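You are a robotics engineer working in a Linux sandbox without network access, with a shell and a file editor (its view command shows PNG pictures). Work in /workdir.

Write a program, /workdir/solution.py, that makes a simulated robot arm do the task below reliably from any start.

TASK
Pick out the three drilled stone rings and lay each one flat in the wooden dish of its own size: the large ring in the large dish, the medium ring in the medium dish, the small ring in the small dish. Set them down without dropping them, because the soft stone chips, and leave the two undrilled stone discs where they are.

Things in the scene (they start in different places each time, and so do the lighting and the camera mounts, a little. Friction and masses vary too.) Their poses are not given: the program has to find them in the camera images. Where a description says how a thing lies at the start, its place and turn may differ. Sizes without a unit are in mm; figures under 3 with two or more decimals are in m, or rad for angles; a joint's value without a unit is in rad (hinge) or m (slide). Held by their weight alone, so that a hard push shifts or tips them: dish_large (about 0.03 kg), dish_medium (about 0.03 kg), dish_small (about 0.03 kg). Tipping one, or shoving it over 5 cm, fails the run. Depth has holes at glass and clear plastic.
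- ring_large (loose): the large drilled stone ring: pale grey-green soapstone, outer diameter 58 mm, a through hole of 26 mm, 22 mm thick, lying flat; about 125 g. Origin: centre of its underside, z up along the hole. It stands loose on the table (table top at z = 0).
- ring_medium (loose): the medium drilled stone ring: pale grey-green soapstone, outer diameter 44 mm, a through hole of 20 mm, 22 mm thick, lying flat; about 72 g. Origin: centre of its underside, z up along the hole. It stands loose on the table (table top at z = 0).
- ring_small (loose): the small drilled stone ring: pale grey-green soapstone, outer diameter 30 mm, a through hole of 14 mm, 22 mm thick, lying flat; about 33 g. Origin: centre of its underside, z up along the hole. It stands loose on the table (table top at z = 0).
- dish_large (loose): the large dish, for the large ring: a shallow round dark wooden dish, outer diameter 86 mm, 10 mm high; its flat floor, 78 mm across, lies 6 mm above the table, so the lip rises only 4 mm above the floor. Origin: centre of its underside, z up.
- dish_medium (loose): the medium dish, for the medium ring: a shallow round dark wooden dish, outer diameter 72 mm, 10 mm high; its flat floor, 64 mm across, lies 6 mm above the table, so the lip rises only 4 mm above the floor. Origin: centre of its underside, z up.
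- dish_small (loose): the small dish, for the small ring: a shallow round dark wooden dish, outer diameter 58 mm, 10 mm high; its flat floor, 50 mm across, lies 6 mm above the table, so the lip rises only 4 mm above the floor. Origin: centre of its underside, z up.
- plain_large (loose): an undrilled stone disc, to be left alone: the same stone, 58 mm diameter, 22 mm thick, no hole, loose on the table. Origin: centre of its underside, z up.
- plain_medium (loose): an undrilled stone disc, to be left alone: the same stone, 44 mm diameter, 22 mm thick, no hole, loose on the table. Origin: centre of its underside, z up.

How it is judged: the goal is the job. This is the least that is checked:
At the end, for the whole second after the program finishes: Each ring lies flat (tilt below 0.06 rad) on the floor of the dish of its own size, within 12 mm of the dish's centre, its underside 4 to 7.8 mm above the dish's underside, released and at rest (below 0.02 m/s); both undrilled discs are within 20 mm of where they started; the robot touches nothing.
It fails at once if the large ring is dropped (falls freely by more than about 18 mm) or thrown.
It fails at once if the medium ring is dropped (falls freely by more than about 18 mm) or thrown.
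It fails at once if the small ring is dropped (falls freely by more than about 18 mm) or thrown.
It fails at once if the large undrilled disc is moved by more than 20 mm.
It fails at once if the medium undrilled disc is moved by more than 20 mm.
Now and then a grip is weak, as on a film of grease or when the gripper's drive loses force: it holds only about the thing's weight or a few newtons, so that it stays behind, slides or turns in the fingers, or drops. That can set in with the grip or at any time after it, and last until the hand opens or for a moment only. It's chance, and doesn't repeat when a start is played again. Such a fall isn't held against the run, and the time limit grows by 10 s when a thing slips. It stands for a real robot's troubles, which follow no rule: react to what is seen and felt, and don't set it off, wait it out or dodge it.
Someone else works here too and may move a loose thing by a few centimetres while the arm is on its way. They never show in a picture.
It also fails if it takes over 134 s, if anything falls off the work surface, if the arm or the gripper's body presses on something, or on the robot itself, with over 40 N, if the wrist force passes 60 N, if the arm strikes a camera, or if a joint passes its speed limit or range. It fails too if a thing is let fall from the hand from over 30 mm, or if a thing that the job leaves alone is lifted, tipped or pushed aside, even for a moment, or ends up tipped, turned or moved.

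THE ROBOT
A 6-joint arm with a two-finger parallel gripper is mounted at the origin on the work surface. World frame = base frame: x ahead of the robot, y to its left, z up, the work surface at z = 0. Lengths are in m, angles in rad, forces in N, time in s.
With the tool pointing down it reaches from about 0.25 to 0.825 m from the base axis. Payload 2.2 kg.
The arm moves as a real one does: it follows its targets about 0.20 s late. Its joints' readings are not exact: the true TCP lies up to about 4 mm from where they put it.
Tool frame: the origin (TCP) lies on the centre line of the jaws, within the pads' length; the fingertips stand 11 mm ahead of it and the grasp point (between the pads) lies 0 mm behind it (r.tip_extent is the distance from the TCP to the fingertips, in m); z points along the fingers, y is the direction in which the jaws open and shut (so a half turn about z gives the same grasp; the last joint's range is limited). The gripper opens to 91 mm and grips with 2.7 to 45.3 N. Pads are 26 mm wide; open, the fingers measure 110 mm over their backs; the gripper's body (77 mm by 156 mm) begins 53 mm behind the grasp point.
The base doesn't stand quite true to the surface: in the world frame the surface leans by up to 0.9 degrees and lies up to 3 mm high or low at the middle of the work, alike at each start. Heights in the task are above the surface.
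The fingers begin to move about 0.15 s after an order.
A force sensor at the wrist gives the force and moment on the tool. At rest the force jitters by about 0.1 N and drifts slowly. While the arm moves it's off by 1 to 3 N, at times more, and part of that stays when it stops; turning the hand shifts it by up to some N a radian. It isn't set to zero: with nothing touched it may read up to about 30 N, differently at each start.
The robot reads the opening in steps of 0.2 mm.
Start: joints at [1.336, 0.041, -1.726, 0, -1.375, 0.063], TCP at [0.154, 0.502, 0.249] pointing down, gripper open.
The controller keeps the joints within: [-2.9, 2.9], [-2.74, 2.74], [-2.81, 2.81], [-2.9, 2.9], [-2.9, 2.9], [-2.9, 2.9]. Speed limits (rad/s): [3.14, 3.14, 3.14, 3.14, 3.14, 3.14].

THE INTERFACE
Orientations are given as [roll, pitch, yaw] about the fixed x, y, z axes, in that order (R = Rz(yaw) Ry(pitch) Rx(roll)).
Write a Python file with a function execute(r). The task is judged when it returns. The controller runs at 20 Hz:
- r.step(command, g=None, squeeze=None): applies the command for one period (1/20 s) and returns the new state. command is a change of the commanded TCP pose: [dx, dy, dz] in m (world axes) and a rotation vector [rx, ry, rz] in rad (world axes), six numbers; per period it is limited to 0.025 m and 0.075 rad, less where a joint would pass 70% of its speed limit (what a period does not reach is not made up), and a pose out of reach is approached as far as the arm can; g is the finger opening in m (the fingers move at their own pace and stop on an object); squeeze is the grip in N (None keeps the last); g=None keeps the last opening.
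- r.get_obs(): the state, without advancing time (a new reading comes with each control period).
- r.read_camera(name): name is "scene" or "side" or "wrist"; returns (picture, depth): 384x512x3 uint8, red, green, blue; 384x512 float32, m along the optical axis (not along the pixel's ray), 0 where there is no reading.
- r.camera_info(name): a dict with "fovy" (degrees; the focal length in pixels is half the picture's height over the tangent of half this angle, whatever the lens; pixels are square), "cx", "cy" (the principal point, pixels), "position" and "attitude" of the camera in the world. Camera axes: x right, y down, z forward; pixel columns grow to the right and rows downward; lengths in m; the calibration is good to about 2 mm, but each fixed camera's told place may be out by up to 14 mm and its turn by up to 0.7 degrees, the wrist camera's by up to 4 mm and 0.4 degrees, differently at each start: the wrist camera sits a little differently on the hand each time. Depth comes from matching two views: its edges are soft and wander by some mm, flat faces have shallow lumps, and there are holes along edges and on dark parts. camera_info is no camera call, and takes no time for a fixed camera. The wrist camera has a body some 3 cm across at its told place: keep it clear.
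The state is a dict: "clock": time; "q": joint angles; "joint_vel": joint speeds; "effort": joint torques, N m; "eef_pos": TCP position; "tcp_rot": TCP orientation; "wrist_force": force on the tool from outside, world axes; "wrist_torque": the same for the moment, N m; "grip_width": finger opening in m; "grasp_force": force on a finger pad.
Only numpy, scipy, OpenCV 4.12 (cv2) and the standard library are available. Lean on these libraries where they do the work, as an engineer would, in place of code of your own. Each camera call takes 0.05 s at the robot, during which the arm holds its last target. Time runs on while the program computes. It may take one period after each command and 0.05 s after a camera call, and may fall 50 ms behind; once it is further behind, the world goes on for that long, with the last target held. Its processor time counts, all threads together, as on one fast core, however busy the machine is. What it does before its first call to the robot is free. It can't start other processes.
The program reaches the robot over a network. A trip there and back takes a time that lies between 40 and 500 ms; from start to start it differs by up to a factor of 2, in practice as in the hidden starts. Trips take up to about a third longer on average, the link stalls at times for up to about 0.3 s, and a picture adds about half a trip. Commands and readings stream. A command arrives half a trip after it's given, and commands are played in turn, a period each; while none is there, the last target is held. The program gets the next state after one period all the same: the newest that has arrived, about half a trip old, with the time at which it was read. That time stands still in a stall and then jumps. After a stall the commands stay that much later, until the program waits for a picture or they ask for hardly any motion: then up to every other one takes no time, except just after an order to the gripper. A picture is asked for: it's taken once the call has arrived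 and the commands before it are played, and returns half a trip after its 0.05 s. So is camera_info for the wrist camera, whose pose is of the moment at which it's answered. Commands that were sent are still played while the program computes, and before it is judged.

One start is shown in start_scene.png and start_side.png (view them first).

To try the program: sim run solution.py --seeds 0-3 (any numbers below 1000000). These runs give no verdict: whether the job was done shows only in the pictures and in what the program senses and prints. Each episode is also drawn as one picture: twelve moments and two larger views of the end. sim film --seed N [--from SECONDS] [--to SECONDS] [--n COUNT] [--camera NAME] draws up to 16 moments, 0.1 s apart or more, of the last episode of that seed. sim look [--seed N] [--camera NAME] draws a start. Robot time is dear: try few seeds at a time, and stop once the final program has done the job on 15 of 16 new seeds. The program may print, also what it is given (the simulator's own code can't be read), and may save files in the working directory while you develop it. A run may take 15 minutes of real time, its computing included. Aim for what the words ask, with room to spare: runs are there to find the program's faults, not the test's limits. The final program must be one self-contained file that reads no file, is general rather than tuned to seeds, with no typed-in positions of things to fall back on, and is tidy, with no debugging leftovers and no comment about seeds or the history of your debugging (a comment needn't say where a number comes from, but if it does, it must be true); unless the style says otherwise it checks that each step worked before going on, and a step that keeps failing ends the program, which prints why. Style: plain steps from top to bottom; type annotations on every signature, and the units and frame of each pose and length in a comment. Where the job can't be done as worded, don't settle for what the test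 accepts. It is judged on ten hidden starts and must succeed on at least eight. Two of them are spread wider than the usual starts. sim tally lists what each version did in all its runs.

View /workdir/start_scene.png

View /workdir/start_side.png

```bash
cd /workdir; ls -la; sim --help; python3 -V; nproc
```

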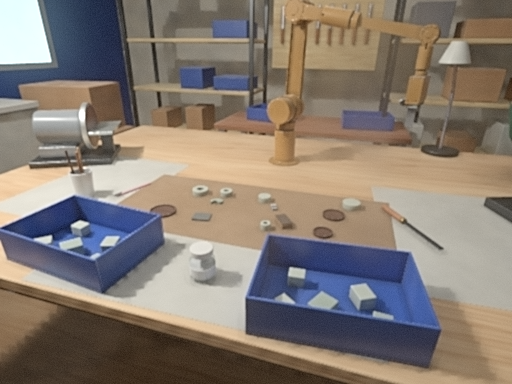

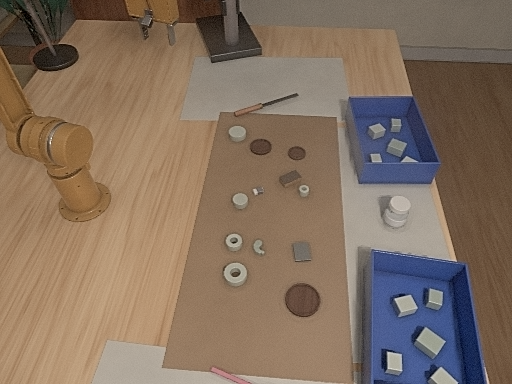

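```text
total 584
drwxr-xr-x  3 agent agent   4096 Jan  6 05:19 .
drwxr-xr-x 23 root  root    4096 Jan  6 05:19 ..
drwxr-xr-x  2 agent agent   4096 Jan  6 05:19 pics
-rw-r--r--  1 agent agent 283620 Jan  1  1970 start_scene.png
-rw-r--r--  1 agent agent 295807 Jan  1  1970 start_side.png
usage: sim [-h] {run,look,film,tally} ...

positional arguments:
  {run,look,film,tally}

options:
  -h, --help            show this help message and exit
Python 3.13.15
4
```

```bash
cd /workdir; sim run --help; sim look --help; sim film --help; ls pics; mkdir -p dev; cat > dev/probe0.py <<'E'
import numpy as np, pickle, time
def execute(r):
    o=r.get_obs(); print(o, r.tip_extent, [a for a in dir(r) if not a.startswith('_')])
    d={}
    for n in ['scene','side','wrist']:
        im,de=r.read_camera(n); ci=r.camera_info(n); print(n,ci, r.get_obs()['clock'])
        d[n]=(im,de,ci)
    d['obs']=o
    pickle.dump(d,open('/workdir/dev/p0_%d.pkl'%int(time.time()*1000%1e8),'wb'))
E
sim run dev/probe0.py --seeds 0-3; ls dev pics
```

```text
usage: sim run [-h] [--seeds SEEDS] [--film] program

positional arguments:
  program

options:
  -h, --help     show this help message and exit
  --seeds SEEDS
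  --film
usage: sim look [-h] [--seed SEED] [--camera CAMERA]

options:
  -h, --help       show this help message and exit
  --seed SEED
  --camera CAMERA
usage: sim film [-h] [--seed SEED] [--from START] [--to STOP] [--n N]
                [--camera CAMERA]

options:
  -h, --help       show this help message and exit
  --seed SEED
  --from START
  --to STOP
  --n N
  --camera CAMERA
seed 0: ran (2.05 s)
  peaks (forces smoothed over 0.04 s; joint_speed as a share of its limit): {'wrist_N': 0.02, 'joint_speed': 0.0}
  printed:
    {'clock': 0.0, 'q': array([ 1.33560207e+00,  4.16339058e-02, -1.72705061e+00,  1.35788858e-04,
           -1.37458994e+00,  6.25930721e-02]), 'joint_vel': array([ 4.32054100e-04, -2.19472348e-04, -8.20518609e-04, -2.72219406e-04,
           -1.41909156e-03, -3.30340315e-05]), 'effort': array([-5.10862806e-02, -1.39047238e+01,  1.27371945e+01, -4.74041933e-01,
           -2.96493266e-02,  4.08694366e-03]), 'eef_pos': array([0.15390957, 0.50152304, 0.24864052]), 'tcp_rot': array([-3.14156498e+00,  1.68683517e-03,  1.27298244e+00]), 'wrist_force': array([  3.72750169,   7.14753143, -11.97104772]), 'wrist_torque': array([ 0.18239013, -0.22452093, -0.07673007]), 'grasp_force': 0.0, 'grip_width': 0.091392} 0.011 ['PlanningError', 'camera_info', 'get_obs', 'read_camera', 'step', 'tip_extent']
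    scene {'fovy': 61.93240264801357, 'cx': 254.1933861149112, 'cy': 193.0277484077346, 'position': array([1.42848508, 0.29332871, 0.53262442]), 'attitude': array([-2.04368219, -0.02070786,  1.86323492])} 0.1583
    side {'fovy': 50.884857209691795, 'cx': 255.2819153306239, 'cy': 196.47591493319945, 'position': array([ 0.58248797, -0.72075875,  0.89733742]), 'attitude': array([-2.4382277 ,  0.00282478,  0.10344746])} 0.3833
    wrist {'fovy': 61.34056869788248, 'cx': 254.46939746062276, 'cy': 188.60621560919182, 'position': array([0.16748726, 0.58185301, 0.3882873 ]), 'attitude': array([ 2.84116927e+00,  2.19443308e-05, -2.98269030e-01])} 0.7
seed 1: ran (1.99 s)
  peaks (forces smoothed over 0.04 s; joint_speed as a share of its limit): {'wrist_N': 0.02, 'joint_speed': 0.0}
  printed:
    {'clock': 0.0, 'q': array([ 1.33560535e+00,  4.16369103e-02, -1.72705518e+00,  1.32525577e-04,
           -1.37458901e+00,  6.26017436e-02]), 'joint_vel': array([-0.00028657,  0.00028711, -0.00066725,  0.00011703,  0.00058062,
            0.00087371]), 'effort': array([-4.88332992e-02, -1.39183475e+01,  1.27423366e+01, -4.72499026e-01,
           -1.81686344e-02,  9.60613210e-03]), 'eef_pos': array([0.15390848, 0.50152187, 0.24863677]), 'tcp_rot': array([-3.14156860e+00,  1.69327250e-03,  1.27297768e+00]), 'wrist_force': array([ 1.05976458, -6.82587628, -3.08721832]), 'wrist_torque': array([-0.0730018 ,  0.02641154, -0.07585884]), 'grasp_force': 0.0, 'grip_width': 0.091392} 0.011 ['PlanningError', 'camera_info', 'get_obs', 'read_camera', 'step', 'tip_extent']
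    scene {'fovy': 61.93240264801357, 'cx': 254.1933861149112, 'cy': 193.0277484077346, 'position': array([1.43457678, 0.27455088, 0.48644358]), 'attitude': array([-2.02496656, -0.01841606,  1.83746821])} 0.15
    side {'fovy': 50.884857209691795, 'cx': 255.2819153306239, 'cy': 196.47591493319945, 'position': array([ 0.58233226, -0.70736151,  0.91280506]), 'attitude': array([-2.45371995,  0.02442929,  0.07326432])} 0.3417
    wrist {'fovy': 61.34056869788248, 'cx': 254.46939746062276, 'cy': 188.60621560919182, 'position': array([0.16748544, 0.58185373, 0.38828716]), 'attitude': array([ 2.84116911e+00,  2.20267383e-05, -2.98268733e-01])} 0.65
seed 2: ran (2.16 s)
  peaks (forces smoothed over 0.04 s; joint_speed as a share of its limit): {'wrist_N': 0.02, 'joint_speed': 0.0}
  printed:
    {'clock': 0.0, 'q': array([ 1.33560976e+00,  4.16370225e-02, -1.72705307e+00,  1.35483139e-04,
           -1.37459258e+00,  6.26043738e-02]), 'joint_vel': array([-4.16161044e-04, -3.61710152e-04,  8.80990427e-04,  5.35224380e-04,
            7.70807023e-05, -7.97155806e-04]), 'effort': array([-5.10489576e-02, -1.39275056e+01,  1.27367885e+01, -4.74249049e-01,
           -2.87066077e-02, -7.55267376e-03]), 'eef_pos': array([0.15390539, 0.50152252, 0.24863765]), 'tcp_rot': array([-3.14156581e+00,  1.69502149e-03,  1.27297889e+00]), 'wrist_force': array([ -0.27884521,  -2.59127841, -10.27640343]), 'wrist_torque': array([ 0.08141617,  0.14368599, -0.03770615]), 'grasp_force': 0.0, 'grip_width': 0.091392} 0.011 ['PlanningError', 'camera_info', 'get_obs', 'read_camera', 'step', 'tip_extent']
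    scene {'fovy': 61.93240264801357, 'cx': 254.1933861149112, 'cy': 193.0277484077346, 'position': array([1.44515169, 0.30607518, 0.51048524]), 'attitude': array([-2.03788663,  0.00840504,  1.87060772])} 0.175
    side {'fovy': 50.884857209691795, 'cx': 255.2819153306239, 'cy': 196.47591493319945, 'position': array([ 0.58090076, -0.69865243,  0.93603884]), 'attitude': array([-2.47699996, -0.01213487,  0.08953791])} 0.4167
    wrist {'fovy': 61.34056869788248, 'cx': 254.46939746062276, 'cy': 188.60621560919182, 'position': array([0.16748079, 0.58185455, 0.38828576]), 'attitude': array([ 2.84116901e+00,  2.20571225e-05, -2.98268980e-01])} 0.8
seed 3: ran (2.23 s)
  peaks (forces smoothed over 0.04 s; joint_speed as a share of its limit): {'wrist_N': 0.02, 'joint_speed': 0.0}
  printed:
    {'clock': 0.0, 'q': array([ 1.33560658e+00,  4.16364326e-02, -1.72705635e+00,  1.35110572e-04,
           -1.37458460e+00,  6.26000162e-02]), 'joint_vel': array([-0.0005873 ,  0.00062314,  0.00033388,  0.00074209, -0.00075789,
           -0.00055312]), 'effort': array([-5.97445493e-02, -1.39428920e+01,  1.27344479e+01, -4.62593152e-01,
           -2.38039557e-02, -1.55872961e-03]), 'eef_pos': array([0.15390733, 0.50152301, 0.24863631]), 'tcp_rot': array([-3.14156583e+00,  1.68971425e-03,  1.27298014e+00]), 'wrist_force': array([3.37730038e+00, 9.99181216e-04, 3.43873145e-01]), 'wrist_torque': array([-0.00148592, -0.0439967 , -0.02121776]), 'grasp_force': 0.0, 'grip_width': 0.091392} 0.011 ['PlanningError', 'camera_info', 'get_obs', 'read_camera', 'step', 'tip_extent']
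    scene {'fovy': 61.93240264801357, 'cx': 254.1933861149112, 'cy': 193.0277484077346, 'position': array([1.44698497, 0.29242947, 0.5122443 ]), 'attitude': array([-2.04046273,  0.00255116,  1.86377272])} 0.1917
    side {'fovy': 50.884857209691795, 'cx': 255.2819153306239, 'cy': 196.47591493319945, 'position': array([ 0.56187204, -0.68926534,  0.90208364]), 'attitude': array([-2.46316489, -0.00477627,  0.09339097])} 0.45
    wrist {'fovy': 61.34056869788248, 'cx': 254.46939746062276, 'cy': 188.60621560919182, 'position': array([0.1674852 , 0.58185396, 0.3882873 ]), 'attitude': array([ 2.84116880e+00,  2.21063326e-05, -2.98268753e-01])} 0.8667
4 run
dev:
p0_12862927.pkl
p0_12862929.pkl
p0_12862936.pkl
p0_12863061.pkl
probe0.py

pics:
```

```bash
cd /workdir; cat > dev/v0.py <<'E'
import pickle,glob,cv2,numpy as np
from scipy.spatial.transform import Rotation as R
rows=[];tops=[]
for f in sorted(glob.glob('dev/p0_*.pkl')):
    d=pickle.load(open(f,'rb'))
    row=[]
    for n in ['scene','side']:
        row.append(d[n][0][...,::-1])
    im,de,ci=d['side']
    fl=192/np.tan(np.radians(ci['fovy'])/2)
    v,u=np.mgrid[:384,:512]
    P=np.stack([(u-ci['cx'])/fl*de,(v-ci['cy'])/fl*de,de],-1)@R.from_euler('xyz',ci['attitude']).as_matrix().T+ci['position']
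    h=cv2.applyColorMap(np.clip((P[...,2]+.02)/.07*255,0,255).astype('u1'),cv2.COLORMAP_TURBO);h[de==0]=0
    row.append(h)
    rows.append(np.hstack(row))
cv2.imwrite('dev/a.png',np.vstack(rows))
o=d['obs'];ci=d['wrist'][2]
Rt=R.from_euler('xyz',o['tcp_rot']);print(Rt.inv().apply(ci['position']-o['eef_pos']),(Rt.inv()*R.from_euler('xyz',ci['attitude'])).as_matrix())
cv2.imwrite('dev/b.png',d['wrist'][0][...,::-1])
E
python3 dev/v0.py
```

View /workdir/dev/a.png

View /workdir/dev/b.png

```text
[ 0.08054285 -0.01059535 -0.139787  ] [[-4.52526729e-04 -9.55709717e-01 -2.94310604e-01]
 [ 9.99999898e-01 -4.33646195e-04 -1.29410218e-04]
 [-3.94807075e-06 -2.94310633e-01  9.55709816e-01]]
```

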